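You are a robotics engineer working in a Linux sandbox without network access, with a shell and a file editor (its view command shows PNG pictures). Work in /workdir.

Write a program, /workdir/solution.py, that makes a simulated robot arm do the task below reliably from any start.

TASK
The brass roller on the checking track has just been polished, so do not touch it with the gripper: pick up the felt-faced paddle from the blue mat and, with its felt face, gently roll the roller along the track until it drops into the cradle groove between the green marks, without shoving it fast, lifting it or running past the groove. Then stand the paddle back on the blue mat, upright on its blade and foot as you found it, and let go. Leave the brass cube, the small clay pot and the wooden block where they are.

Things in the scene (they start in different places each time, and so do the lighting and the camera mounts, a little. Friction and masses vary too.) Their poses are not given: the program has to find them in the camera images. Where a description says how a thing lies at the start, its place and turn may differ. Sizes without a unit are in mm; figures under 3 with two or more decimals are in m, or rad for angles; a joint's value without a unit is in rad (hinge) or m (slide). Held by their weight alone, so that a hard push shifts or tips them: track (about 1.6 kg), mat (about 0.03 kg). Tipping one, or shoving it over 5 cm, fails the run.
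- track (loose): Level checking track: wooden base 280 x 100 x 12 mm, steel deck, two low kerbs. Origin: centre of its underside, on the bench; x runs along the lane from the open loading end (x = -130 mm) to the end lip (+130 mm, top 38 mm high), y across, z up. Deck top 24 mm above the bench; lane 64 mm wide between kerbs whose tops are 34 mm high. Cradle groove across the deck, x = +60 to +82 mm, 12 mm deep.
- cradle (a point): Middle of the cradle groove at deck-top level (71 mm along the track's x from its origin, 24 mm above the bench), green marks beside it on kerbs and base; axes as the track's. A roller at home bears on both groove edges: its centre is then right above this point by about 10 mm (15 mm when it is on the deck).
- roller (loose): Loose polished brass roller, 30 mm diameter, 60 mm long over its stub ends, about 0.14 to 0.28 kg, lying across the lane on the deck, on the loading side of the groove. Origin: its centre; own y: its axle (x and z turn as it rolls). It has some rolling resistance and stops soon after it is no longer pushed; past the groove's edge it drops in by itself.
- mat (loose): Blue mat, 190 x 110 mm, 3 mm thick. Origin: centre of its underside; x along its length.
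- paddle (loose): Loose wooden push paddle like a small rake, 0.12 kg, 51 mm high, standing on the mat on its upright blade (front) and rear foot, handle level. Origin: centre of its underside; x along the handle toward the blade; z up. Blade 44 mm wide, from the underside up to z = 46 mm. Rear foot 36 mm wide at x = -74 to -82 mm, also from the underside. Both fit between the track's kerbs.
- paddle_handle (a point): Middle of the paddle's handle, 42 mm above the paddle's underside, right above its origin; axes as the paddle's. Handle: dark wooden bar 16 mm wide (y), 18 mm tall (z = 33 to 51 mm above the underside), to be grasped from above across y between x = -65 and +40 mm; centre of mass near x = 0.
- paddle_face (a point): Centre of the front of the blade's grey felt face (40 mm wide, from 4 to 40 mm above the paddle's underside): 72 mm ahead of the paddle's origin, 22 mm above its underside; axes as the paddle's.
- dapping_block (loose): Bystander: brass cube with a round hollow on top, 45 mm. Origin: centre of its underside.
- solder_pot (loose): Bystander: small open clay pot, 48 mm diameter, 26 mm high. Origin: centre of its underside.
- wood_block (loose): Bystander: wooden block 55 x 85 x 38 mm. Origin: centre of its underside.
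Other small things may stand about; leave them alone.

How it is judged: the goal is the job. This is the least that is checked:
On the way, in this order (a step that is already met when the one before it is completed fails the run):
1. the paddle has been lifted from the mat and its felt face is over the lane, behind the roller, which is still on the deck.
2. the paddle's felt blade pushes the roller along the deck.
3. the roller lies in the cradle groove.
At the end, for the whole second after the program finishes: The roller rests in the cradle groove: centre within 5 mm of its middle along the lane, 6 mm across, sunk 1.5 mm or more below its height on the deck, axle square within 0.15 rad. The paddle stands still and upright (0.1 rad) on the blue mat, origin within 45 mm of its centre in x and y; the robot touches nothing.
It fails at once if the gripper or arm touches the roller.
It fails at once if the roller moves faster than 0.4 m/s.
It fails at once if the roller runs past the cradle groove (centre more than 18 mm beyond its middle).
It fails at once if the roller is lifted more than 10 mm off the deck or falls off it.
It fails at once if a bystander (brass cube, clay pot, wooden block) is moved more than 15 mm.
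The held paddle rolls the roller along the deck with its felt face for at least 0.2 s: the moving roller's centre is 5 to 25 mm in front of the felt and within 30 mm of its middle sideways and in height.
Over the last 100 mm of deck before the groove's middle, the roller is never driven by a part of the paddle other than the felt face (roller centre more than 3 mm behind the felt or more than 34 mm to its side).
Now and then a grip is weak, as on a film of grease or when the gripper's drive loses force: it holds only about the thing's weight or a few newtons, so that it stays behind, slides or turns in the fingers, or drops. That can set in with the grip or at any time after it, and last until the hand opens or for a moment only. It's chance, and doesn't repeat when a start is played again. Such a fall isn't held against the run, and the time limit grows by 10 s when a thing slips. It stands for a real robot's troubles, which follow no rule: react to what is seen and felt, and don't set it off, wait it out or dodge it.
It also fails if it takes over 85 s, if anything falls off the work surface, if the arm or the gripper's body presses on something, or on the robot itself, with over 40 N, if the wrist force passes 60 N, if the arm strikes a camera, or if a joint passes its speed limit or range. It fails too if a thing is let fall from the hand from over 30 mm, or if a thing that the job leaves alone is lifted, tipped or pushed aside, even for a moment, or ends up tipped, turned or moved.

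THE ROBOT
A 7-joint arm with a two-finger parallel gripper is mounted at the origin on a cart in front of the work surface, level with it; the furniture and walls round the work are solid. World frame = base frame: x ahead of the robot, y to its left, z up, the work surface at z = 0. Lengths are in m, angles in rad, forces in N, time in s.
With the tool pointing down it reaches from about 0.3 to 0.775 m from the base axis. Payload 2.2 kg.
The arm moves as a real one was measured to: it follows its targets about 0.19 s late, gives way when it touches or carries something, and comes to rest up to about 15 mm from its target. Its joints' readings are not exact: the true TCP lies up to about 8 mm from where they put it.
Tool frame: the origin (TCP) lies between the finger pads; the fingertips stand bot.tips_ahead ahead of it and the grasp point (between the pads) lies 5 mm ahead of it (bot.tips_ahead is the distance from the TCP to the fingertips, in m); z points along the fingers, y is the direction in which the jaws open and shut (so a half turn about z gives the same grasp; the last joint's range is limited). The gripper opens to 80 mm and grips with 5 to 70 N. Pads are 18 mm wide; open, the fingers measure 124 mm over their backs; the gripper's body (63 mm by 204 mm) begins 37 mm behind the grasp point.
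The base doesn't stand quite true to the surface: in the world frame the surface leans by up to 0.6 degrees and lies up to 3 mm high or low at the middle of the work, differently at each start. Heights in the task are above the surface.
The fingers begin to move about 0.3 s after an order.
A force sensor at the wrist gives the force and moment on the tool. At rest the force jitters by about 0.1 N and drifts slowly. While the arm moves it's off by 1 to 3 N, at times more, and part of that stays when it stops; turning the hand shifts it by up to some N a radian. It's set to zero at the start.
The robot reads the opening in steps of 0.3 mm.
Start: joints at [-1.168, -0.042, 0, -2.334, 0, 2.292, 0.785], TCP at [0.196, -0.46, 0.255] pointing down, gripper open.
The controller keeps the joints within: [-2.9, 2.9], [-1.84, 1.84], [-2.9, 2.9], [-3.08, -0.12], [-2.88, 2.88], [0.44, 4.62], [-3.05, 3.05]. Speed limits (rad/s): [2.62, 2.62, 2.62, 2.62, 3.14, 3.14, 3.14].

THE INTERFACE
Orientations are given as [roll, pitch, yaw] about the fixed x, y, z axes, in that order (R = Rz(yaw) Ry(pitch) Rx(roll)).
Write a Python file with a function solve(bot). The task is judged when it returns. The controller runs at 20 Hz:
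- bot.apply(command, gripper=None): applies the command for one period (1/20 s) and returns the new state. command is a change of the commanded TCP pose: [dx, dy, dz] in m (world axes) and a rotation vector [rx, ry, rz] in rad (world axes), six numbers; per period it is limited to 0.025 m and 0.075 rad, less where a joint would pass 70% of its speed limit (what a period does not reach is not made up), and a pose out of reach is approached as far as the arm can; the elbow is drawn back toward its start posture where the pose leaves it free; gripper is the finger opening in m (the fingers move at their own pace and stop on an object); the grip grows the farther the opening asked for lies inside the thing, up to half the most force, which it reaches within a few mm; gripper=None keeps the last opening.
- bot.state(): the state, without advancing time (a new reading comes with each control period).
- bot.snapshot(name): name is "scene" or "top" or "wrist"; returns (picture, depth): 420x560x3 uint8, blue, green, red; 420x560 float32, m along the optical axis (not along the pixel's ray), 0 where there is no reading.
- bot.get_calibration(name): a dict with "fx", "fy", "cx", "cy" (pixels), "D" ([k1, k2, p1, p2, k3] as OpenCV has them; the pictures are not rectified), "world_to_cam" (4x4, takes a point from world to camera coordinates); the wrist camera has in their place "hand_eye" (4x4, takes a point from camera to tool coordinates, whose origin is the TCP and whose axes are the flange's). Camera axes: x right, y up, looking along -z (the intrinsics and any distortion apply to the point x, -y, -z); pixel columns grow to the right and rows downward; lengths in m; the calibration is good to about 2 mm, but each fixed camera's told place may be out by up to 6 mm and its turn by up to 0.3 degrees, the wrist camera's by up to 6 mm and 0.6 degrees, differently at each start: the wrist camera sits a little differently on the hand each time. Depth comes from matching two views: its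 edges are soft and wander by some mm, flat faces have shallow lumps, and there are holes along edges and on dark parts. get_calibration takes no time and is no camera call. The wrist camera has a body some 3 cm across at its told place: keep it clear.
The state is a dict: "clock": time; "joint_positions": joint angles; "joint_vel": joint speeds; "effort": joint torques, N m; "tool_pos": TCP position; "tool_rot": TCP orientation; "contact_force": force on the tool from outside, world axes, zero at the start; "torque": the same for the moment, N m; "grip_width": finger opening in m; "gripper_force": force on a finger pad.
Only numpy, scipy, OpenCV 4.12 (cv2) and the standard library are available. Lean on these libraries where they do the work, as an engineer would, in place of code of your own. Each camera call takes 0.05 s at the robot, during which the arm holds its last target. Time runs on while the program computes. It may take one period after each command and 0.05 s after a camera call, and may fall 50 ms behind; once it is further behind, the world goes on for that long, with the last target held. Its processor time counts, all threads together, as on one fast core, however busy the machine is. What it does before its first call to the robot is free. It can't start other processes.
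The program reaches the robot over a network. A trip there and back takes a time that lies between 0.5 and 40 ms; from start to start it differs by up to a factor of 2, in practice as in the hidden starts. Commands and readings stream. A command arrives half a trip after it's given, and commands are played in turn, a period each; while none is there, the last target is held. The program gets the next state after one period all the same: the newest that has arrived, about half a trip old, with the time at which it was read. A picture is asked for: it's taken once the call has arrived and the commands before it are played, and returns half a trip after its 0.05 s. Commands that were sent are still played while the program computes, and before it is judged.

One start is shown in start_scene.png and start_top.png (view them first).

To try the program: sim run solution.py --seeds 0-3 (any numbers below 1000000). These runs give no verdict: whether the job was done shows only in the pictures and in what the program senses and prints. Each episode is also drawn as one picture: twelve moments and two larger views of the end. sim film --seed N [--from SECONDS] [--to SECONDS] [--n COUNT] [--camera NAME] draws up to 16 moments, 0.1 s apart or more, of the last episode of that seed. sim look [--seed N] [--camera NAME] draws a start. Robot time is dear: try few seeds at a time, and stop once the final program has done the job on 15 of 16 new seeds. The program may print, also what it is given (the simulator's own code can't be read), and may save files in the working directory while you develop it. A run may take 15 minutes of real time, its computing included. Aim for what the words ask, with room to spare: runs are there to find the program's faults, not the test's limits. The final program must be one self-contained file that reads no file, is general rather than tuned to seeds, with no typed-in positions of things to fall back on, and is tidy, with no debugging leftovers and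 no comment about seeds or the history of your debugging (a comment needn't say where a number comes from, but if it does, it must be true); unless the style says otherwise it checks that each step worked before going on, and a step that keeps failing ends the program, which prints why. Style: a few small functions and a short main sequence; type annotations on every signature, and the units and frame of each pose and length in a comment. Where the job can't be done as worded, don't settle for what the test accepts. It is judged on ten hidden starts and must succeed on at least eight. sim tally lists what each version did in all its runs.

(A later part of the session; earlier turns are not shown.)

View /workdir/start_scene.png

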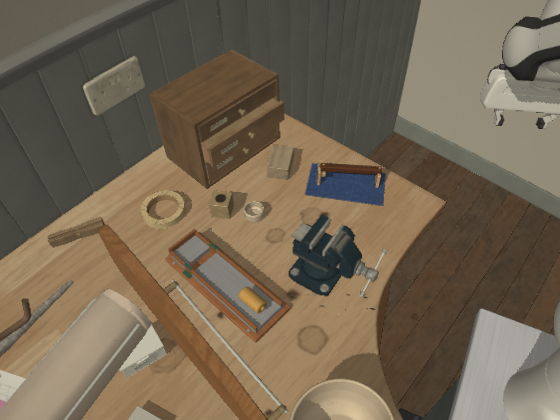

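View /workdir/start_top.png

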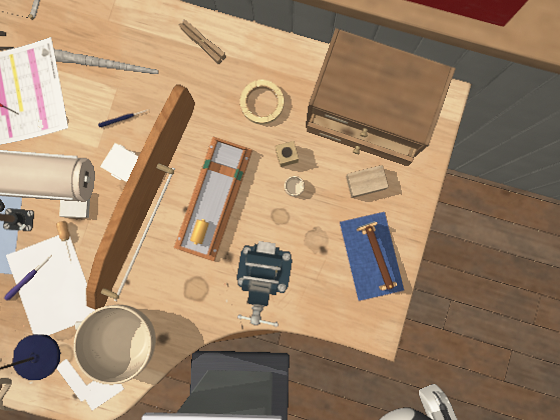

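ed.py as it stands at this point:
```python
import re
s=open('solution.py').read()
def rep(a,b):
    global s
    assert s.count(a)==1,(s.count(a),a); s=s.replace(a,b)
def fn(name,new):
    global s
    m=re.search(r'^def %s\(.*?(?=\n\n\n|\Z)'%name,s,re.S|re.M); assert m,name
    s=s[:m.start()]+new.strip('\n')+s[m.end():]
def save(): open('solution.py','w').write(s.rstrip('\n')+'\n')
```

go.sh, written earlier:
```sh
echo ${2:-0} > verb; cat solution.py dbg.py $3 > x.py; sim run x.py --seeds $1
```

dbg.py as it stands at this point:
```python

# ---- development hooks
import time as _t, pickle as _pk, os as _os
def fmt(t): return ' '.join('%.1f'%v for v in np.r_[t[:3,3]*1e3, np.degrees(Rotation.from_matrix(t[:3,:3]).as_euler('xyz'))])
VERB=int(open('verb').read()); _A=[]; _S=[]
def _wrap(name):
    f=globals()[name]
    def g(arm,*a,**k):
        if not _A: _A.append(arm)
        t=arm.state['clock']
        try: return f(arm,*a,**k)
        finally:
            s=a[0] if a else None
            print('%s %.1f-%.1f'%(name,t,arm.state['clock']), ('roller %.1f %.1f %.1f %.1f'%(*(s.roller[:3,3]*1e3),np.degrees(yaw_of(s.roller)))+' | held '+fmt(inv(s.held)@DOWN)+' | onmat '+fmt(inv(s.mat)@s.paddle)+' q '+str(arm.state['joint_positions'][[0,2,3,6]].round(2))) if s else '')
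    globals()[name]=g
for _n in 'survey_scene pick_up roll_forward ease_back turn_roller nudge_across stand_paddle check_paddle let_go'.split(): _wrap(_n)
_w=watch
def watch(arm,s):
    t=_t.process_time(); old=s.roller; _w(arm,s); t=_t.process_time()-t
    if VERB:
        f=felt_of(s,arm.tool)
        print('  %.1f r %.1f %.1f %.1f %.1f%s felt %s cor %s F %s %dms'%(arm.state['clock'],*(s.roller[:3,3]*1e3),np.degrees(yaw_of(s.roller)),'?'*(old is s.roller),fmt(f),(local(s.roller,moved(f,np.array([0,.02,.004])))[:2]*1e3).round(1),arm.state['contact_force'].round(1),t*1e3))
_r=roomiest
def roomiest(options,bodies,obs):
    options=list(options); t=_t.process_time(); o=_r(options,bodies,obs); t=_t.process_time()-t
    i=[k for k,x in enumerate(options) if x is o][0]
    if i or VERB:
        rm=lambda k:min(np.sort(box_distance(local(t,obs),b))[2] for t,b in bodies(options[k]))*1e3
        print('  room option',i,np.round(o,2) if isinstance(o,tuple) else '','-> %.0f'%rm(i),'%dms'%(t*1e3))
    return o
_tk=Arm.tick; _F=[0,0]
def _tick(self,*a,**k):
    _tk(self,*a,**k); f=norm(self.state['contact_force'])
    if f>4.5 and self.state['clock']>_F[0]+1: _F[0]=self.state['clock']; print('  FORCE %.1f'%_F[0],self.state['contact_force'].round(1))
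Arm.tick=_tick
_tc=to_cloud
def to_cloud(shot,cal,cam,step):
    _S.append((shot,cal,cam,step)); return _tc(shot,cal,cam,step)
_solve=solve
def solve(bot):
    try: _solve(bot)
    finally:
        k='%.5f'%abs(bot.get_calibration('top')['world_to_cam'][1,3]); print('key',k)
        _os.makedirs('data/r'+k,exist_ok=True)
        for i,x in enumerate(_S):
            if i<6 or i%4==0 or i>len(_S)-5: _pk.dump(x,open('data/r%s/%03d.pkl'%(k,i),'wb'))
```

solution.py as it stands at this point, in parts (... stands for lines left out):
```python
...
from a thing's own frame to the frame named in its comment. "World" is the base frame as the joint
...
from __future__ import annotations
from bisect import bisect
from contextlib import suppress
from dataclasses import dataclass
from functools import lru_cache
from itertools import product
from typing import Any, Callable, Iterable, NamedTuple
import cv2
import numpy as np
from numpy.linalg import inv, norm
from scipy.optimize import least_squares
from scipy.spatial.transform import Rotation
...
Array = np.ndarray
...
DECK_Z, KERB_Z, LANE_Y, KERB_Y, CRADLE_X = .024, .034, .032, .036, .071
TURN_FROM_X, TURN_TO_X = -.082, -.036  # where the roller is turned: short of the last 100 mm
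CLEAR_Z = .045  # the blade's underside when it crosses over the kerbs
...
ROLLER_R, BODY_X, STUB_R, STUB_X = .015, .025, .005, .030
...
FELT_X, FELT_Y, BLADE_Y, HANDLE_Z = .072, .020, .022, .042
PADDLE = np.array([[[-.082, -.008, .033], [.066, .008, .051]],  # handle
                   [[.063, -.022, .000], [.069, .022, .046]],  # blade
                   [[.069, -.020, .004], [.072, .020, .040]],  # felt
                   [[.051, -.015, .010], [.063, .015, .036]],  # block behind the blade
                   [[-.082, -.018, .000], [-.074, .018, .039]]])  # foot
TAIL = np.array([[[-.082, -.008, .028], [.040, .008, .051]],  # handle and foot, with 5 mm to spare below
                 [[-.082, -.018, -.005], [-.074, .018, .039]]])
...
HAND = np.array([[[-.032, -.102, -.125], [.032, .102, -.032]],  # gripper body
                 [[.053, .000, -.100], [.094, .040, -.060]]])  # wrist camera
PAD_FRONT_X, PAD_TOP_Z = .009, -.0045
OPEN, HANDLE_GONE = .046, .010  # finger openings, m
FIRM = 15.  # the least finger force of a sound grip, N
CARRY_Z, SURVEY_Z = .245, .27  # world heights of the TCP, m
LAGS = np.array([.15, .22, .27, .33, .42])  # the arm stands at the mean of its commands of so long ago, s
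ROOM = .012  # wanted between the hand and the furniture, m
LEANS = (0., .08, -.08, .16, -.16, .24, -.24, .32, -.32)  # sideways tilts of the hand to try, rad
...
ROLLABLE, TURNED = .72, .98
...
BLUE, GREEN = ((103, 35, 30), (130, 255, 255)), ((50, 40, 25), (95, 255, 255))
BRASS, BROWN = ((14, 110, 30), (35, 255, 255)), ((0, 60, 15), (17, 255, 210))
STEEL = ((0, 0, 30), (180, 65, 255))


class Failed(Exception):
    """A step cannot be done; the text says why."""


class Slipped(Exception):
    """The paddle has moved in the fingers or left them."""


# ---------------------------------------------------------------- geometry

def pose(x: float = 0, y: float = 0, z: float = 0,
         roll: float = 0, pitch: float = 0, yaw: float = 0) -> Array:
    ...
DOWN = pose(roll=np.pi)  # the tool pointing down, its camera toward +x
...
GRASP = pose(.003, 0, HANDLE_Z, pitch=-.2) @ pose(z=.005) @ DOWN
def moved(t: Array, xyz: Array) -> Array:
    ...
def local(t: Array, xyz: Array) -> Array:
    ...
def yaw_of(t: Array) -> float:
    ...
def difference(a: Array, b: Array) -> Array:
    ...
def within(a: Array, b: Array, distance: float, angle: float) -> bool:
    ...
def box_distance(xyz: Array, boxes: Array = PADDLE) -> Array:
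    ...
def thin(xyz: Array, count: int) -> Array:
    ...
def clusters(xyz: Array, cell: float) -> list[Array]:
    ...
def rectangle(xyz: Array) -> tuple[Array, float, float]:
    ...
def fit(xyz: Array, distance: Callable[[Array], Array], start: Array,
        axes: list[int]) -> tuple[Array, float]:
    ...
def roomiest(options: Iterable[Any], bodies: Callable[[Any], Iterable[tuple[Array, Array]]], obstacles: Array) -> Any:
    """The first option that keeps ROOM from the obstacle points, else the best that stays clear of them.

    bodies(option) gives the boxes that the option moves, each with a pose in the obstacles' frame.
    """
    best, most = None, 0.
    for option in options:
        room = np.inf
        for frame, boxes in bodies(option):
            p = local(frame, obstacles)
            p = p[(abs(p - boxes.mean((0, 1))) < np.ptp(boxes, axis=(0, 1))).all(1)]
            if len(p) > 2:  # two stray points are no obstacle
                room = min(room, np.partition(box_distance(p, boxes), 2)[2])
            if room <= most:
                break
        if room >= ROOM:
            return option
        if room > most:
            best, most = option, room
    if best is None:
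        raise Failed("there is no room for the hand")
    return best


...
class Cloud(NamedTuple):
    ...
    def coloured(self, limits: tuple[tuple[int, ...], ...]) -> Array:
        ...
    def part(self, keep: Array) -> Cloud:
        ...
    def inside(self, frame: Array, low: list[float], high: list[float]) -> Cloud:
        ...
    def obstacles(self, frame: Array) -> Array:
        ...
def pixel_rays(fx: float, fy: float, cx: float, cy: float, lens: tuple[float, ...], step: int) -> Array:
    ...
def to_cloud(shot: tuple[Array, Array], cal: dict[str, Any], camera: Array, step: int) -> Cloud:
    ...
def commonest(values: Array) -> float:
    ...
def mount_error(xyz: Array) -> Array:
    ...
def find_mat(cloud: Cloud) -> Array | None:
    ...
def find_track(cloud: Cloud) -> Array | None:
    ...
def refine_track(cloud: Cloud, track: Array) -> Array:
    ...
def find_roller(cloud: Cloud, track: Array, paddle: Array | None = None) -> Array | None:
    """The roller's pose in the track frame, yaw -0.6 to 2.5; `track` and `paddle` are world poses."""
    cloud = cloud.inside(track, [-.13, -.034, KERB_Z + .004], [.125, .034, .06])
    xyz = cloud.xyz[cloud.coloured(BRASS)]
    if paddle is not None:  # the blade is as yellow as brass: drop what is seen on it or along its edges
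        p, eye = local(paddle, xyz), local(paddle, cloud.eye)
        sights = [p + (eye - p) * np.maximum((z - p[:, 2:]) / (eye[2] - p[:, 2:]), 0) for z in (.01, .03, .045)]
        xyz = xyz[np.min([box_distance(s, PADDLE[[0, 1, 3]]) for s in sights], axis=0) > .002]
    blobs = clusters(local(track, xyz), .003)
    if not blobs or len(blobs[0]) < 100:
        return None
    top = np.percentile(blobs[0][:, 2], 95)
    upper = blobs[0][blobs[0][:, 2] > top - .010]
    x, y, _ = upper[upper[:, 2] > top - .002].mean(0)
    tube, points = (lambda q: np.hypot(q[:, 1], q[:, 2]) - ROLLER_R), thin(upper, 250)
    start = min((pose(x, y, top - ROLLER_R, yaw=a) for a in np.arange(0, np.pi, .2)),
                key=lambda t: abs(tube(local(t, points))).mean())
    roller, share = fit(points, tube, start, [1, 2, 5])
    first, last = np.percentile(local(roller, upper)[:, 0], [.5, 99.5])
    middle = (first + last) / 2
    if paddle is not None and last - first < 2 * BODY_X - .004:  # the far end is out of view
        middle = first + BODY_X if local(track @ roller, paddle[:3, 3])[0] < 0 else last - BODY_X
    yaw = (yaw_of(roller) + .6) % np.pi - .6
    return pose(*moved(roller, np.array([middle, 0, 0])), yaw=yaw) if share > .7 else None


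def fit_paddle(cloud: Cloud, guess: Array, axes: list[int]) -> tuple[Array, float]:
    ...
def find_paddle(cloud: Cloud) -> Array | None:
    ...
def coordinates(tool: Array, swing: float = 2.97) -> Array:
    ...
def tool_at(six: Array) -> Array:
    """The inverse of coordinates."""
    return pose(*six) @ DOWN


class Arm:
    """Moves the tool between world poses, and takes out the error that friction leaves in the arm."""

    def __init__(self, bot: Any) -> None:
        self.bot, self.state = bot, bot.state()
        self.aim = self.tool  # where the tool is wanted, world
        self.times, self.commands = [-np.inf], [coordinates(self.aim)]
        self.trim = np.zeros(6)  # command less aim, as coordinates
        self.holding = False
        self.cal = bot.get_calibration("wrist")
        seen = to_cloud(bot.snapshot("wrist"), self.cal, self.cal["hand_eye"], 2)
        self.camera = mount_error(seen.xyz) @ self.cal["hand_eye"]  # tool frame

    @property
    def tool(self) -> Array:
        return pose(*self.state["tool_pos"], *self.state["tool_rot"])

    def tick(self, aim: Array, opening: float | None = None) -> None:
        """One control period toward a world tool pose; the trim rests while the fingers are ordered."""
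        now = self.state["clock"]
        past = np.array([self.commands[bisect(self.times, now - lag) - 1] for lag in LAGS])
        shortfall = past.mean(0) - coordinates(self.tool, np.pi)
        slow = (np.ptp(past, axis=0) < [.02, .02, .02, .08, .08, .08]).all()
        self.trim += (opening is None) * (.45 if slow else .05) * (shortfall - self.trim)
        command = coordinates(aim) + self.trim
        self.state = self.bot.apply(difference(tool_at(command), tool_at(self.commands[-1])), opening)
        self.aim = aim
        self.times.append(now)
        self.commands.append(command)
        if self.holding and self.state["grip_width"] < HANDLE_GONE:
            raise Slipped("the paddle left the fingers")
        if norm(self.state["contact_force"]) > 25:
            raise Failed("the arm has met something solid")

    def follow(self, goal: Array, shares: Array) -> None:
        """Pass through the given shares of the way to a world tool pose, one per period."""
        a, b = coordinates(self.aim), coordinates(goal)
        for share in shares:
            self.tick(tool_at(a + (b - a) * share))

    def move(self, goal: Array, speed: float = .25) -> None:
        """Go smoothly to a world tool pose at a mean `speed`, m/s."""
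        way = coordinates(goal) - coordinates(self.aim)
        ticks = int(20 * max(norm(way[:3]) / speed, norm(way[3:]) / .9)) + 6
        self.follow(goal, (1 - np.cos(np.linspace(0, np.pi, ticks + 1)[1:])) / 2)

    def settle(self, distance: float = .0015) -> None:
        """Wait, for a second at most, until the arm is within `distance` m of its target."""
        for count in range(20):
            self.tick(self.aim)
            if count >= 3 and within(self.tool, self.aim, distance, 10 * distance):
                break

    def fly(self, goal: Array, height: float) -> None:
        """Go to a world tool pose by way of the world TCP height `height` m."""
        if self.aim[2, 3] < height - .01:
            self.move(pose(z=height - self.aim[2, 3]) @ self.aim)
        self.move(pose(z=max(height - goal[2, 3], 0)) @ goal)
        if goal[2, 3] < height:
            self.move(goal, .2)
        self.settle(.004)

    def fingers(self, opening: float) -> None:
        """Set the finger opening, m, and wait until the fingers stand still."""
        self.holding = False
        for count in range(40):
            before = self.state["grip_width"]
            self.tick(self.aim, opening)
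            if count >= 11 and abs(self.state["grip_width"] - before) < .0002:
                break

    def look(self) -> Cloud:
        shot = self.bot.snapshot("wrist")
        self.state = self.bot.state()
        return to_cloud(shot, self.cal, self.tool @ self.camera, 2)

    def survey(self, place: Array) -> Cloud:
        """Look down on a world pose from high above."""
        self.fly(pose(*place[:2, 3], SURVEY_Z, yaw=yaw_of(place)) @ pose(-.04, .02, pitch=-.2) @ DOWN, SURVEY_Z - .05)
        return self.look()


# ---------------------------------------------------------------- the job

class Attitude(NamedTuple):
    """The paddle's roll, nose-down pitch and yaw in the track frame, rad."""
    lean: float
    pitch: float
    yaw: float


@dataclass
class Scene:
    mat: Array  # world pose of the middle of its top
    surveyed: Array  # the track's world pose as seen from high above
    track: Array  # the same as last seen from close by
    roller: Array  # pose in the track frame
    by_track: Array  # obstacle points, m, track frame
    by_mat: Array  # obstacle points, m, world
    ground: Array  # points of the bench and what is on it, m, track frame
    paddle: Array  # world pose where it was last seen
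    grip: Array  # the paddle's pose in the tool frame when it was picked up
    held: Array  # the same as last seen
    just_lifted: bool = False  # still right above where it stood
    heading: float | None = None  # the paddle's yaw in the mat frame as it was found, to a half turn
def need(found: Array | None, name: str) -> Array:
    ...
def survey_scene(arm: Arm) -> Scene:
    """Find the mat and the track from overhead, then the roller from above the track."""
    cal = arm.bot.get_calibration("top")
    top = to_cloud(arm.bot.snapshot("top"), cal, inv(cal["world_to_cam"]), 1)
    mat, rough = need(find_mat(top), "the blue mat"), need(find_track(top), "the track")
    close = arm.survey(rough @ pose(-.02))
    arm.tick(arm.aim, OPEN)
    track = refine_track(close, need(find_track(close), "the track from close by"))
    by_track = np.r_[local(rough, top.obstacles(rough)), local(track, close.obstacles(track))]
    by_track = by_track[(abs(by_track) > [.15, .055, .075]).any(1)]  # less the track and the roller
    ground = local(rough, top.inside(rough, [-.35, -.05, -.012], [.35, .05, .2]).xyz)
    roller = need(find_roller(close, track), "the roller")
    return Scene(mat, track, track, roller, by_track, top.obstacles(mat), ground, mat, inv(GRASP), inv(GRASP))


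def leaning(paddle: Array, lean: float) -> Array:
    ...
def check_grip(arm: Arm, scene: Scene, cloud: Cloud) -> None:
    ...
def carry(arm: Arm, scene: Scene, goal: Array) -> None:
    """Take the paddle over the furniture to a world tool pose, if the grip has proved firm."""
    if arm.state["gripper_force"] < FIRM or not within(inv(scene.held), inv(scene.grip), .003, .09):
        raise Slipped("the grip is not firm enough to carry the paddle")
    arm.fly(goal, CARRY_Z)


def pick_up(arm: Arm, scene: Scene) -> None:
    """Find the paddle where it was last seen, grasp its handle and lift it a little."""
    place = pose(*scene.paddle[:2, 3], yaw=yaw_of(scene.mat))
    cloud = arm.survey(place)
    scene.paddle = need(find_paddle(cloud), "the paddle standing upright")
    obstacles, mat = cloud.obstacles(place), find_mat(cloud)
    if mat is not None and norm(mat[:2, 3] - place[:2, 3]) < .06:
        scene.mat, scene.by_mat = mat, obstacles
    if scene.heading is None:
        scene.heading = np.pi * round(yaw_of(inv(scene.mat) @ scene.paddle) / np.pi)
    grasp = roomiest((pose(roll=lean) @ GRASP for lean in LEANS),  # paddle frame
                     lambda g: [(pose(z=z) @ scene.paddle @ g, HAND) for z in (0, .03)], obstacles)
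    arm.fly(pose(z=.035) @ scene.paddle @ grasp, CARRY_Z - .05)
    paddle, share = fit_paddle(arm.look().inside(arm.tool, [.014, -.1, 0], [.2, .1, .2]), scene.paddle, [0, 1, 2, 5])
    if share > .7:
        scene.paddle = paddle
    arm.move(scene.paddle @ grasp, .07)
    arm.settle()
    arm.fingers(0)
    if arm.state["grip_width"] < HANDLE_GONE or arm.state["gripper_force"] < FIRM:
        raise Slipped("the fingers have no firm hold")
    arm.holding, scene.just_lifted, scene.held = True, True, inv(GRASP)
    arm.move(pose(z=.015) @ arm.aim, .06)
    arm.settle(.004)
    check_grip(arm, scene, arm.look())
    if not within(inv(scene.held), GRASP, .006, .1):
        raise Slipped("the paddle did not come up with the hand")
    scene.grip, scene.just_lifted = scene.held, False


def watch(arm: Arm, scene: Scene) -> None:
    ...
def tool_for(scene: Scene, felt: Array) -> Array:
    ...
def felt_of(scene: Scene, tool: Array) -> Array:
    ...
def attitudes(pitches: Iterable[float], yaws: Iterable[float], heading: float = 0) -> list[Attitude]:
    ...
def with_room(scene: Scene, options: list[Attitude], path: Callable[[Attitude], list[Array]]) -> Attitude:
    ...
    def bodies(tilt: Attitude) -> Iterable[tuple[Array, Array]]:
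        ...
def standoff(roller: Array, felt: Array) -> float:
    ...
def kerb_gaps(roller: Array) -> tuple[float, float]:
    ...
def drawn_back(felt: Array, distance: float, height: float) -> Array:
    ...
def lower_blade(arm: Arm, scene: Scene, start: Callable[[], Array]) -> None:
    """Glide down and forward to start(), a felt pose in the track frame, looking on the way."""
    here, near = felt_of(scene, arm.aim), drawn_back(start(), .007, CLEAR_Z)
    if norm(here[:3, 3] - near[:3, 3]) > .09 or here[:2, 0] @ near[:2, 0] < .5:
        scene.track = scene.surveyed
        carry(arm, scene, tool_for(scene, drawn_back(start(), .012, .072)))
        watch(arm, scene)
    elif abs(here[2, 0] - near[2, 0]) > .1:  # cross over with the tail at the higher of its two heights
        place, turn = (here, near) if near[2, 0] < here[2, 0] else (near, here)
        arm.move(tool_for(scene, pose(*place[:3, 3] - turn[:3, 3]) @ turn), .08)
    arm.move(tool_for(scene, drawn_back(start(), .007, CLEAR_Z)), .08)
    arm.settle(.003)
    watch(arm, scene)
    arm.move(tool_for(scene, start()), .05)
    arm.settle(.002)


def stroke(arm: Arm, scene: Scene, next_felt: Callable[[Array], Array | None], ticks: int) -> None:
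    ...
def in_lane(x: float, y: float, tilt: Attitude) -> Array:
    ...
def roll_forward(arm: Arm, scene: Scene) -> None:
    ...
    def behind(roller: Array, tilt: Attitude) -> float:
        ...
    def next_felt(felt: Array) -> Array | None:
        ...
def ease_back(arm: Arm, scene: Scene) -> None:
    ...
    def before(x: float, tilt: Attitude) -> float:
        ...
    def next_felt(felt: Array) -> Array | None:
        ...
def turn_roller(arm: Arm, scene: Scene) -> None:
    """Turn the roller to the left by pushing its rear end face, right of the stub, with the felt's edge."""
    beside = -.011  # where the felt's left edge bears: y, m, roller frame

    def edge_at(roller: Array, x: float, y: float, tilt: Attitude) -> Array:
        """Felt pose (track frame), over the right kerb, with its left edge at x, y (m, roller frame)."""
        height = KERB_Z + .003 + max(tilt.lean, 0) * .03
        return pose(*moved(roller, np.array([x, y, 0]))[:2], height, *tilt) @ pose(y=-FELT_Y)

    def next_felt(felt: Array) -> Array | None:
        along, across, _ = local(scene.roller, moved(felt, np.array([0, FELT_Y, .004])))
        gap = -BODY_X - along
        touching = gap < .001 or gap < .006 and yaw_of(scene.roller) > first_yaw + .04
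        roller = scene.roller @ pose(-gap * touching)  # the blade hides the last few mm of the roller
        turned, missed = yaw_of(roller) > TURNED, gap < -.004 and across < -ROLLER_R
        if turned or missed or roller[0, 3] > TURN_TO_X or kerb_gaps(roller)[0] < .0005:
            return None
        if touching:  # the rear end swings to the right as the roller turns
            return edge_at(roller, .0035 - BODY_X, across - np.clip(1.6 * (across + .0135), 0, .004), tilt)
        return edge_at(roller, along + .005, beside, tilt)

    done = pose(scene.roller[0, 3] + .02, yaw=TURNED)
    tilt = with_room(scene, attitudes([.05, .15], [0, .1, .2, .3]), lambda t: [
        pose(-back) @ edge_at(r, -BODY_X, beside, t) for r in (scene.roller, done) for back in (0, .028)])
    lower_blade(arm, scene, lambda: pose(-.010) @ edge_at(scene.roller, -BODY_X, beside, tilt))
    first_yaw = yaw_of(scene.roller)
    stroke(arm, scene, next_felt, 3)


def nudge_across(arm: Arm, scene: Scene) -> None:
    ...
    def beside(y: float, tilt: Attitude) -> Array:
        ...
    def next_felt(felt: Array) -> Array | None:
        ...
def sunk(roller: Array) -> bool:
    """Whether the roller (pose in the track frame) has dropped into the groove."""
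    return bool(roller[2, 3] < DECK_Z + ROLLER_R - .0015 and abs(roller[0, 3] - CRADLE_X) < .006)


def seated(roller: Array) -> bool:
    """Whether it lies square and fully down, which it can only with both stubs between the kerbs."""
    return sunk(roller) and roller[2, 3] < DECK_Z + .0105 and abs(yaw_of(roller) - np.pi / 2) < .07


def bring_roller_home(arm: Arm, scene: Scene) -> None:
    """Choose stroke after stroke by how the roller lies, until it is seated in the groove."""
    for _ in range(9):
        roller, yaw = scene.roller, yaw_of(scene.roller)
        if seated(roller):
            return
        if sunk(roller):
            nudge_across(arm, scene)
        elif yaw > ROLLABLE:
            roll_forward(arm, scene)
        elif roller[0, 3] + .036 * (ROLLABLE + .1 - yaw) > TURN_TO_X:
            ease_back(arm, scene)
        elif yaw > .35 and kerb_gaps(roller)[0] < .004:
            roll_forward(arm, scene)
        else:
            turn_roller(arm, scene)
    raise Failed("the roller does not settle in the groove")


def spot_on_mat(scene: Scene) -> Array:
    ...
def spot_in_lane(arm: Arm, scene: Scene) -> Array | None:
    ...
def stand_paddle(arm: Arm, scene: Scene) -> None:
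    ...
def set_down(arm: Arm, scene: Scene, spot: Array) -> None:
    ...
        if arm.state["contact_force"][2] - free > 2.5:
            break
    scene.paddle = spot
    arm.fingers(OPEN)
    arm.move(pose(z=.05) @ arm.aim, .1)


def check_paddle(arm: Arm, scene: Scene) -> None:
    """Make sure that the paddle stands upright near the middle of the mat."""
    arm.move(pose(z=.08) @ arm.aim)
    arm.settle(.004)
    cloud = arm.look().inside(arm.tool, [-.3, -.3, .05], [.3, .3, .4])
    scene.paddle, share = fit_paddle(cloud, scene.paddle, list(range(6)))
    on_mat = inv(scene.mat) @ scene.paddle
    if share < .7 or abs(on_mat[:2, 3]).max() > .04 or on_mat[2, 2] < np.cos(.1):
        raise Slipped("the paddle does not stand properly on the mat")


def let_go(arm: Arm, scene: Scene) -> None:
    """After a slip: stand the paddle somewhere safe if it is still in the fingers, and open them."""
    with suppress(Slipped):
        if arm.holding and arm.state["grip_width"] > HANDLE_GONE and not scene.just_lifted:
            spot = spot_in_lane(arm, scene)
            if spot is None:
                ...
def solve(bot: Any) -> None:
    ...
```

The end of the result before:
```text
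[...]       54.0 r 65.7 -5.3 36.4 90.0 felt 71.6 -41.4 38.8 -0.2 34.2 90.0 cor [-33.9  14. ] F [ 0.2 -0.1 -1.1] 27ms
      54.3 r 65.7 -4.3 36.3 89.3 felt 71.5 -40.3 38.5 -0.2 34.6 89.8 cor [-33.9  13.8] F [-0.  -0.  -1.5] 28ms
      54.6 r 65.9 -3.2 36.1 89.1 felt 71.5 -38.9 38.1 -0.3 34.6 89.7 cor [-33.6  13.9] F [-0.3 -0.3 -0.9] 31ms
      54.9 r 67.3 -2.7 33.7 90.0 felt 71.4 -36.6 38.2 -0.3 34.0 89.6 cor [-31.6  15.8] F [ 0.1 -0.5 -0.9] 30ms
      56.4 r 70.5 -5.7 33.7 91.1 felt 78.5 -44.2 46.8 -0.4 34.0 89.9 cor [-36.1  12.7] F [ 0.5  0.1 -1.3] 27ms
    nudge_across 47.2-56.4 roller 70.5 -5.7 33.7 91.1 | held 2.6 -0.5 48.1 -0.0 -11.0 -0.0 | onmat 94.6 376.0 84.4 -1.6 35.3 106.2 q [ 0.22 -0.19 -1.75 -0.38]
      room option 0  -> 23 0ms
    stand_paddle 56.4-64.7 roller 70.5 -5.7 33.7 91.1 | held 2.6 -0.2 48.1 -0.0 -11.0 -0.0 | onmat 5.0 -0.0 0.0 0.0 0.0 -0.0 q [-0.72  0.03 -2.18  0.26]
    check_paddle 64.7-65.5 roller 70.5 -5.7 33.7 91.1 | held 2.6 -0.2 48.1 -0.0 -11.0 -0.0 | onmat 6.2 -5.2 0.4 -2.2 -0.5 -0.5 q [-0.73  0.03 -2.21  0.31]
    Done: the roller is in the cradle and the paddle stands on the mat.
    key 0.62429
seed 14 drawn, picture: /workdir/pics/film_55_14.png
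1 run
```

```bash
cd /workdir; python3 - <<'E'
import ed; from ed import *
rep('''        along, across, _ = local(scene.roller, moved(felt, np.array([0, FELT_Y, .004])))
        gap = -BODY_X - along
        touching = gap < .001 or gap < .006 and yaw_of(scene.roller) > first_yaw + .04
        roller = scene.roller @ pose(-gap * touching)  # the blade hides the last few mm of the roller
        turned, missed = yaw_of(roller) > TURNED, gap < -.004 and across < -ROLLER_R
        if turned or missed or roller[0, 3] > TURN_TO_X or kerb_gaps(roller)[0] < .0005:
            return None
        if touching:  # the rear end swings to the right as the roller turns
            return edge_at(roller, .0035 - BODY_X, across - np.clip(1.6 * (across + .0135), 0, .004), tilt)
        return edge_at(roller, along + .005, beside, tilt)
''','''        edge = moved(felt, np.array([0, FELT_Y, .004]))
        gap = -BODY_X - local(at_rest, edge)[0]
        if gap > .002:
            return edge_at(at_rest, min(.005 - gap, 0) - BODY_X, beside, tilt)
        along, across, _ = local(scene.roller, edge)
        roller = scene.roller @ pose(along + BODY_X)  # the blade hides the end that it touches
        missed = along > .004 - BODY_X and across < -ROLLER_R
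        if missed or yaw_of(roller) > TURNED or roller[0, 3] > TURN_TO_X or kerb_gaps(roller)[0] < .0005:
            return None
        return edge_at(roller, .003 - BODY_X, beside - .002, tilt)  # that end swings right as the roller turns
''')
rep("    first_yaw = yaw_of(scene.roller)\n","    watch(arm, scene)\n    at_rest = scene.roller\n")
rep("min(.005 - gap, 0) - BODY_X","min(.005 - gap, .001) - BODY_X")
rep("    tilt = with_room(scene, attitudes([.05, .15], [0, .1, .2, .3]), lambda t: [","    options = attitudes([.03], [0, .1, .2, .3]) + attitudes([.15], [0, .1, .2, .3])\n    tilt = with_room(scene, options, lambda t: [")
rep("abs(roller[0, 3] - CRADLE_X) < .006","abs(roller[0, 3] - CRADLE_X) < .012")
rep("top - .010]","top - .009]")
rep("inv(scene.grip), .003, .09)","inv(scene.grip), .004, .09)")
rep("    just_lifted: bool = False  # still right above where it stood\n","")
rep("    paddle: Array  # world pose where it was last seen\n","    paddle: Array  # world pose where it was last seen\n    stood: Array  # world pose from which it was last lifted\n")
rep("ground, mat, inv(GRASP)","ground, mat, mat, inv(GRASP)")
rep("arm.holding, scene.just_lifted, scene.held = True, True, inv(GRASP)","arm.holding, scene.held, scene.stood = True, inv(GRASP), arm.aim @ inv(GRASP)")
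rep("scene.grip, scene.just_lifted = scene.held, False","scene.grip = scene.held")
a=ed.s.index("def pick_up("); b=ed.s.index("    grasp = roomiest(")
ed.s=ed.s[:a]+'''def locate_paddle(arm: Arm, scene: Scene) -> Array:
    """Look for the paddle, and for what is near it, where it was last seen; gives obstacle points (m, world)."""
    place = pose(*scene.paddle[:2, 3], yaw=yaw_of(scene.mat))
    cloud = arm.survey(place)
    scene.paddle = need(find_paddle(cloud), "the paddle standing upright")
    obstacles, mat = cloud.obstacles(place), find_mat(cloud)
    if mat is not None and norm(mat[:2, 3] - place[:2, 3]) < .06:
        scene.mat, scene.by_mat = mat, obstacles
    if abs(local(scene.track, place[:3, 3])[1]) < .1:  # it may have struck the roller as it fell
        roller = find_roller(cloud, refine_track(cloud, scene.surveyed), scene.paddle)
        scene.roller = scene.roller if roller is None else roller
    if scene.heading is None:
        scene.heading = np.pi * round(yaw_of(inv(scene.mat) @ scene.paddle) / np.pi)
    return obstacles


def pick_up(arm: Arm, scene: Scene) -> None:
    """Find the paddle, grasp its handle and lift it a little."""
    obstacles = locate_paddle(arm, scene)
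'''+ed.s[b:]
fn('check_paddle','''
def check_paddle(arm: Arm, scene: Scene) -> None:
    """Make sure that the paddle stands upright near the middle of the mat."""
    arm.move(pose(z=.10) @ arm.aim)
    arm.settle(.004)
    cloud = arm.look().inside(arm.tool, [-.3, -.3, .05], [.3, .3, .4])
    scene.paddle, share = fit_paddle(cloud, scene.paddle, list(range(6)))
    mat = find_mat(cloud)
    on_mat = inv(scene.mat if mat is None else mat) @ scene.paddle
    if share < .7 or abs(on_mat[:2, 3]).max() > .04 or on_mat[2, 2] < np.cos(.1):
        raise Slipped("the paddle does not stand properly on the mat")
''')
fn('let_go','''
def safe_spot(arm: Arm, scene: Scene) -> Array:
    """Bring the paddle above the nearest place where it can stand, and give its world pose there."""
    if within(arm.aim, scene.stood @ GRASP, .04, .3):
        return scene.stood
    spot = spot_in_lane(arm, scene)
    if spot is not None:
        arm.move(tool_for(scene, drawn_back(felt_of(scene, arm.aim), .015, CLEAR_Z)), .06)
        arm.move(pose(z=.02) @ spot @ inv(scene.held), .08)
        return spot
    spot = spot_on_mat(scene)
    above = pose(z=.02) @ spot @ inv(scene.held)
    arm.fly(above, 0 if within(arm.aim, above, .05, .5) else CARRY_Z)
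    return spot


def let_go(arm: Arm, scene: Scene) -> None:
    """After a slip: stand the paddle down if it is still in the fingers, and open them."""
    with suppress(Slipped):
        if arm.holding and arm.state["grip_width"] > HANDLE_GONE:
            return set_down(arm, scene, safe_spot(arm, scene))
    if arm.holding:
        scene.paddle = arm.tool @ scene.held
    arm.fingers(OPEN)
''')
rep('''            return
        if sunk(roller):''','''            return
        if arm.state["clock"] > scene.last_stroke:
            break
        if sunk(roller):''')
rep("    heading: float | None","    last_stroke: float = 65.  # a stroke begun later leaves no time to put the paddle back, s\n    heading: float | None")
rep('''def bring_roller_home(arm: Arm, scene: Scene) -> None:
    """Choose stroke after stroke by how the roller lies, until it is seated in the groove."""
    for _ in range(9):
''','''def bring_roller_home(arm: Arm, scene: Scene) -> None:
    """Choose stroke after stroke by how the roller lies, until it is seated in the groove."""
    while True:
''')
rep('''            break
        if sunk(roller):''','''            raise Stuck("the roller is not seated in the groove, and time is up")
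        if sunk(roller):''')
rep('''    raise Failed("the roller does not settle in the groove")\n''','')
rep('raise Failed("there is no room for the hand")','raise Stuck("there is no room for the hand")')
rep('''class Slipped(''','''class Stuck(Failed):
    """The work cannot go on, though the arm can still move safely."""


class Slipped(''')
fn('solve','''
def attempt(arm: Arm, scene: Scene) -> None:
    """One go at what is left of the job; the paddle goes back on the mat even if the roller is stuck."""
    pick_up(arm, scene)
    try:
        bring_roller_home(arm, scene)
    except Stuck:
        stand_paddle(arm, scene)
        raise
    stand_paddle(arm, scene)
    check_paddle(arm, scene)


def solve(bot: Any) -> None:
    try:
        arm = Arm(bot)
        scene = survey_scene(arm)
        for _ in range(4):
            try:
                attempt(arm, scene)
                print("Done: the roller is seated in the cradle and the paddle stands on the mat.")
                return
            except Slipped as slip:
                print(f"Taking a new grip: {slip}.")
                scene.last_stroke = 75.  # a slip earns 10 s
                let_go(arm, scene)
        raise Failed("the paddle keeps slipping")
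    except Failed as reason:
        print(f"Stopped: {reason}.")
''')
save()
s=open('dbg.py').read()
s=s.replace("    if f>4.5","    if self.holding and self.state['gripper_force']<25 and self.state['clock']>_F[1]+2: _F[1]=self.state['clock']; print('  WEAK %.1f'%_F[1],self.state['gripper_force'],self.state['grip_width'])\n    if f>4.5")
open('dbg.py','w').write(s)
E
python3 -c "
import cv2; a=cv2.imread('pics/film_55_14.png'); cv2.imwrite('a.png',cv2.resize(a[780:1020,720:1080],None,fx=3,fy=3,interpolation=cv2.INTER_CUBIC))"; bash go.sh 10-11 0; bash go.sh 15 0; bash go.sh 21 0
```

View /workdir/a.png

```text
seed 10: ran (81.14 s, 0.81 s of it while the program computed)
  peaks (forces smoothed over 0.04 s; joint_speed as a share of its limit): {'wrist_N': 3.65, 'joint_speed': 0.4}
  printed:
    survey_scene 0.0-3.6 
    pick_up 3.6-11.0 roller -70.3 6.3 38.3 2.8 | held 1.6 -0.4 48.2 -0.0 -10.9 -0.0 | onmat 5.3 15.7 11.7 -0.2 0.0 7.4 q [-0.71  0.09 -2.22 -0.08]
      room option 8 [-0.16  0.03  0.  ] -> 16 51ms
      FORCE 14.8 [-0.3  1.7 -4.6]
    turn_roller 11.0-20.8 roller -70.4 11.5 38.4 18.6 | held 1.2 -0.6 48.1 -0.0 -11.0 0.0 | onmat -43.7 397.1 46.1 -8.8 1.3 -11.5 q [ 0.18 -0.06 -2.52  1.74]
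      room option 8 [-0.16  0.03  0.  ] -> 16 36ms
    turn_roller 20.8-24.6 roller -70.1 11.6 38.4 16.5 | held 1.5 -0.5 48.1 -0.0 -11.0 -0.0 | onmat -43.1 399.2 46.3 -8.4 1.2 -11.6 q [ 0.26 -0.14 -2.52  1.72]
      room option 8 [-0.16  0.03  0.  ] -> 16 51ms
    turn_roller 24.6-28.4 roller -69.7 11.8 38.4 17.4 | held 1.7 -0.5 48.1 -0.0 -11.0 -0.0 | onmat -43.2 399.1 46.8 -9.0 1.5 -11.4 q [ 0.29 -0.16 -2.52  1.7 ]
      room option 8 [-0.16  0.03  0.  ] -> 16 43ms
    turn_roller 28.4-32.2 roller -68.9 11.7 38.5 17.0 | held 1.7 -0.4 48.1 -0.0 -11.0 -0.0 | onmat -41.7 399.2 46.1 -8.7 1.4 -11.4 q [ 0.3  -0.17 -2.51  1.69]
      room option 8 [-0.16  0.03  0.  ] -> 16 55ms
    turn_roller 32.2-36.0 roller -67.9 11.8 38.3 17.4 | held 1.7 -0.6 48.1 -0.0 -11.0 -0.0 | onmat -40.6 398.8 46.1 -8.6 1.2 -11.4 q [ 0.31 -0.18 -2.51  1.69]
      room option 8 [-0.16  0.03  0.  ] -> 15 56ms
    turn_roller 36.0-39.8 roller -67.7 11.6 38.4 17.0 | held 1.4 -0.5 48.1 -0.0 -11.0 0.0 | onmat -42.5 400.6 46.0 -8.4 1.4 -11.8 q [ 0.32 -0.18 -2.52  1.69]
      room option 8 [-0.16  0.03  0.  ] -> 15 39ms
    turn_roller 39.8-43.5 roller -67.0 11.3 38.5 18.5 | held 1.1 -0.4 48.1 -0.0 -11.0 0.0 | onmat -41.9 400.6 45.9 -8.2 1.3 -11.8 q [ 0.32 -0.19 -2.52  1.69]
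      room option 8 [-0.16  0.03  0.  ] -> 16 52ms
    turn_roller 43.5-47.2 roller -66.9 11.4 38.4 18.3 | held 1.3 -0.3 48.1 -0.0 -11.0 0.0 | onmat -40.5 398.0 46.4 -8.4 1.3 -11.6 q [ 0.31 -0.18 -2.52  1.68]
      room option 8 [-0.16  0.03  0.  ] -> 16 43ms
    turn_roller 47.2-51.0 roller -66.9 11.6 38.4 19.1 | held 1.3 -0.5 48.0 -0.0 -11.1 0.0 | onmat -41.3 397.7 46.0 -8.5 1.3 -11.7 q [ 0.31 -0.19 -2.52  1.69]
      room option 8 [-0.16  0.03  0.  ] -> 15 54ms
    turn_roller 51.0-54.4 roller -65.9 11.1 38.4 20.0 | held 1.5 -0.4 48.2 -0.0 -10.9 0.0 | onmat -40.4 397.3 46.6 -8.8 1.4 -11.6 q [ 0.31 -0.19 -2.51  1.68]
      room option 8 [-0.16  0.03  0.  ] -> 15 47ms
    turn_roller 54.4-58.9 roller -65.4 10.9 38.5 20.5 | held 1.2 -0.4 48.2 -0.0 -10.9 0.0 | onmat -37.4 396.8 45.9 -8.7 1.2 -11.5 q [ 0.31 -0.19 -2.51  1.68]
    roll_forward 58.9-63.7 roller -53.2 -10.7 38.3 20.1 | held 1.3 -0.4 48.1 -0.0 -11.0 0.0 | onmat -27.2 422.0 50.3 0.2 3.7 -11.4 q [ 0.21 -0.06 -2.5   1.39]
      room option 8 [-0.16  0.03  0.  ] -> 13 35ms
    turn_roller 63.7-72.3 roller -37.7 2.3 38.4 40.2 | held 1.5 -0.4 48.1 -0.0 -11.1 -0.0 | onmat -15.1 370.9 47.3 -9.1 1.8 -8.6 q [ 0.27 -0.21 -2.46  1.53]
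      FORCE 74.3 [ 0.5 -1.  -4.8]
    stand_paddle 72.3-79.8 roller -37.7 2.3 38.4 40.2 | held 1.5 -0.5 48.1 -0.0 -11.0 -0.0 | onmat 5.0 0.0 0.0 0.0 0.0 0.0 q [-0.69  0.05 -2.2   0.03]
    Stopped: the roller is not seated in the groove, and time is up.
    key 0.60744
seed 11: ran (33.11 s, 0.19 s of it while the program computed)
  peaks (forces smoothed over 0.04 s; joint_speed as a share of its limit): {'wrist_N': 2.54, 'joint_speed': 0.39}
  printed:
    survey_scene 0.0-3.6 
      room option 3  -> 13 3ms
    pick_up 3.6-10.6 roller -63.4 1.4 38.6 89.7 | held 2.2 -0.0 49.0 -0.0 -8.2 0.0 | onmat 9.0 -1.3 11.0 8.4 -3.4 4.0 q [-0.65  0.14 -2.25 -0.26]
      room option 37 [0.   0.63 0.  ] -> 19 111ms
    roll_forward 10.6-23.6 roller 73.5 1.5 33.5 90.5 | held 4.2 -0.3 48.7 -0.0 -8.7 0.0 | onmat 64.6 315.8 83.4 -2.4 35.2 -23.8 q [-0.01  0.06 -1.78  1.15]
      room option 4  -> 14 0ms
    stand_paddle 23.6-30.7 roller 73.5 1.5 33.5 90.5 | held 4.3 -0.2 48.6 -0.0 -8.8 0.0 | onmat 5.0 -24.0 0.0 0.0 0.0 0.0 q [-0.57  0.06 -2.26  0.08]
    check_paddle 30.7-31.7 roller 73.5 1.5 33.5 90.5 | held 4.3 -0.2 48.6 -0.0 -8.8 0.0 | onmat 4.6 -32.1 0.4 -2.8 0.1 -0.6 q [-0.58  0.05 -2.29  0.13]
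    Done: the roller is seated in the cradle and the paddle stands on the mat.
    key 0.61903
seed 10 drawn, picture: /workdir/pics/film_57_10.png
seed 11 drawn, picture: /workdir/pics/film_57_11.png
2 run
seed 15: ran (75.96 s, 0.26 s of it while the program computed)
  peaks (forces smoothed over 0.04 s; joint_speed as a share of its limit): {'wrist_N': 3.8, 'joint_speed': 0.54}
  printed:
    survey_scene 0.0-3.7 
    pick_up 3.7-14.3 roller -32.5 0.3 38.4 14.7 | held 2.6 0.4 46.1 -0.0 -12.6 0.0 | onmat 2.1 8.9 14.7 -0.0 0.7 -174.4 q [-0.08 -0.45 -2.17  2.97]
      room option 9 [-0.16  0.3   3.24] -> 14 63ms
    ease_back 14.3-29.5 roller -79.8 -4.9 38.5 11.1 | held 2.7 0.4 46.2 -0.0 -12.6 0.0 | onmat 279.9 271.1 71.1 -9.0 19.4 148.4 q [-0.08  0.13 -2.04 -2.19]
      room option 11 [-0.08  0.03  0.2 ] -> 16 55ms
    turn_roller 29.5-43.1 roller -76.5 1.8 38.4 47.5 | held 2.7 0.4 46.2 -0.0 -12.5 0.0 | onmat 85.5 345.8 49.9 -3.8 1.4 -26.1 q [ 0.3  -0.2  -2.64  1.53]
      room option 7 [0.16 0.63 0.  ] -> 19 137ms
    roll_forward 43.1-54.2 roller 68.7 -5.0 36.0 78.1 | held 2.7 0.3 46.1 -0.0 -12.7 0.0 | onmat 239.6 294.5 88.1 8.4 36.0 -38.8 q [-0.11  0.11 -1.61  1.11]
    nudge_across 54.2-63.5 roller 71.2 -4.7 33.7 88.8 | held 2.7 0.2 46.2 -0.0 -12.6 -0.0 | onmat 255.0 159.4 90.2 -1.4 35.7 51.6 q [ 0.14 -0.16 -1.61 -0.19]
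      FORCE 72.1 [-0.6  1.3  4.6]
    stand_paddle 63.5-73.7 roller 71.2 -4.7 33.7 88.8 | held 2.5 0.4 46.2 -0.0 -12.6 -0.0 | onmat -5.0 0.0 0.0 0.0 0.0 -180.0 q [-0.01 -0.55 -2.14  2.91]
    check_paddle 73.7-74.6 roller 71.2 -4.7 33.7 88.8 | held 2.5 0.4 46.2 -0.0 -12.6 -0.0 | onmat -5.9 -6.1 2.9 0.9 0.4 -176.9 q [ 0.15 -0.72 -2.15  2.99]
    Done: the roller is seated in the cradle and the paddle stands on the mat.
    key 0.60600
seed 15 drawn, picture: /workdir/pics/film_58_15.png
1 run
seed 21: ran (39.08 s, 0.2 s of it while the program computed)
  peaks (forces smoothed over 0.04 s; joint_speed as a share of its limit): {'wrist_N': 3.05, 'joint_speed': 0.5}
  printed:
    survey_scene 0.0-3.7 
    pick_up 3.7-14.4 roller -24.7 1.2 38.5 89.8 | held 3.5 0.3 47.8 -0.0 -11.2 -0.0 | onmat 0.8 17.8 12.3 0.0 -0.8 -166.7 q [-0.26 -0.31 -1.79  3.  ]
      room option 29 [0.32 0.07 0.  ] -> 16 203ms
    roll_forward 14.4-26.6 roller 72.0 0.5 33.4 90.9 | held 3.8 -0.2 47.6 -0.0 -11.3 -0.0 | onmat 117.0 432.4 44.7 17.1 3.5 -28.4 q [-0.07  0.2  -2.22  0.83]
    stand_paddle 26.6-36.8 roller 72.0 0.5 33.4 90.9 | held 3.3 -0.4 47.9 -0.0 -11.0 -0.0 | onmat -5.0 0.0 0.0 0.0 0.0 -180.0 q [-0.58 -0.   -1.72 -2.84]
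    check_paddle 36.8-37.8 roller 72.0 0.5 33.4 90.9 | held 3.3 -0.4 47.9 -0.0 -11.0 -0.0 | onmat -9.3 -4.9 -0.5 2.3 -0.6 172.7 q [-0.58 -0.   -1.72 -2.88]
    Done: the roller is seated in the cradle and the paddle stands on the mat.
    key 0.62813
seed 21 drawn, picture: /workdir/pics/film_59_21.png
1 run
```

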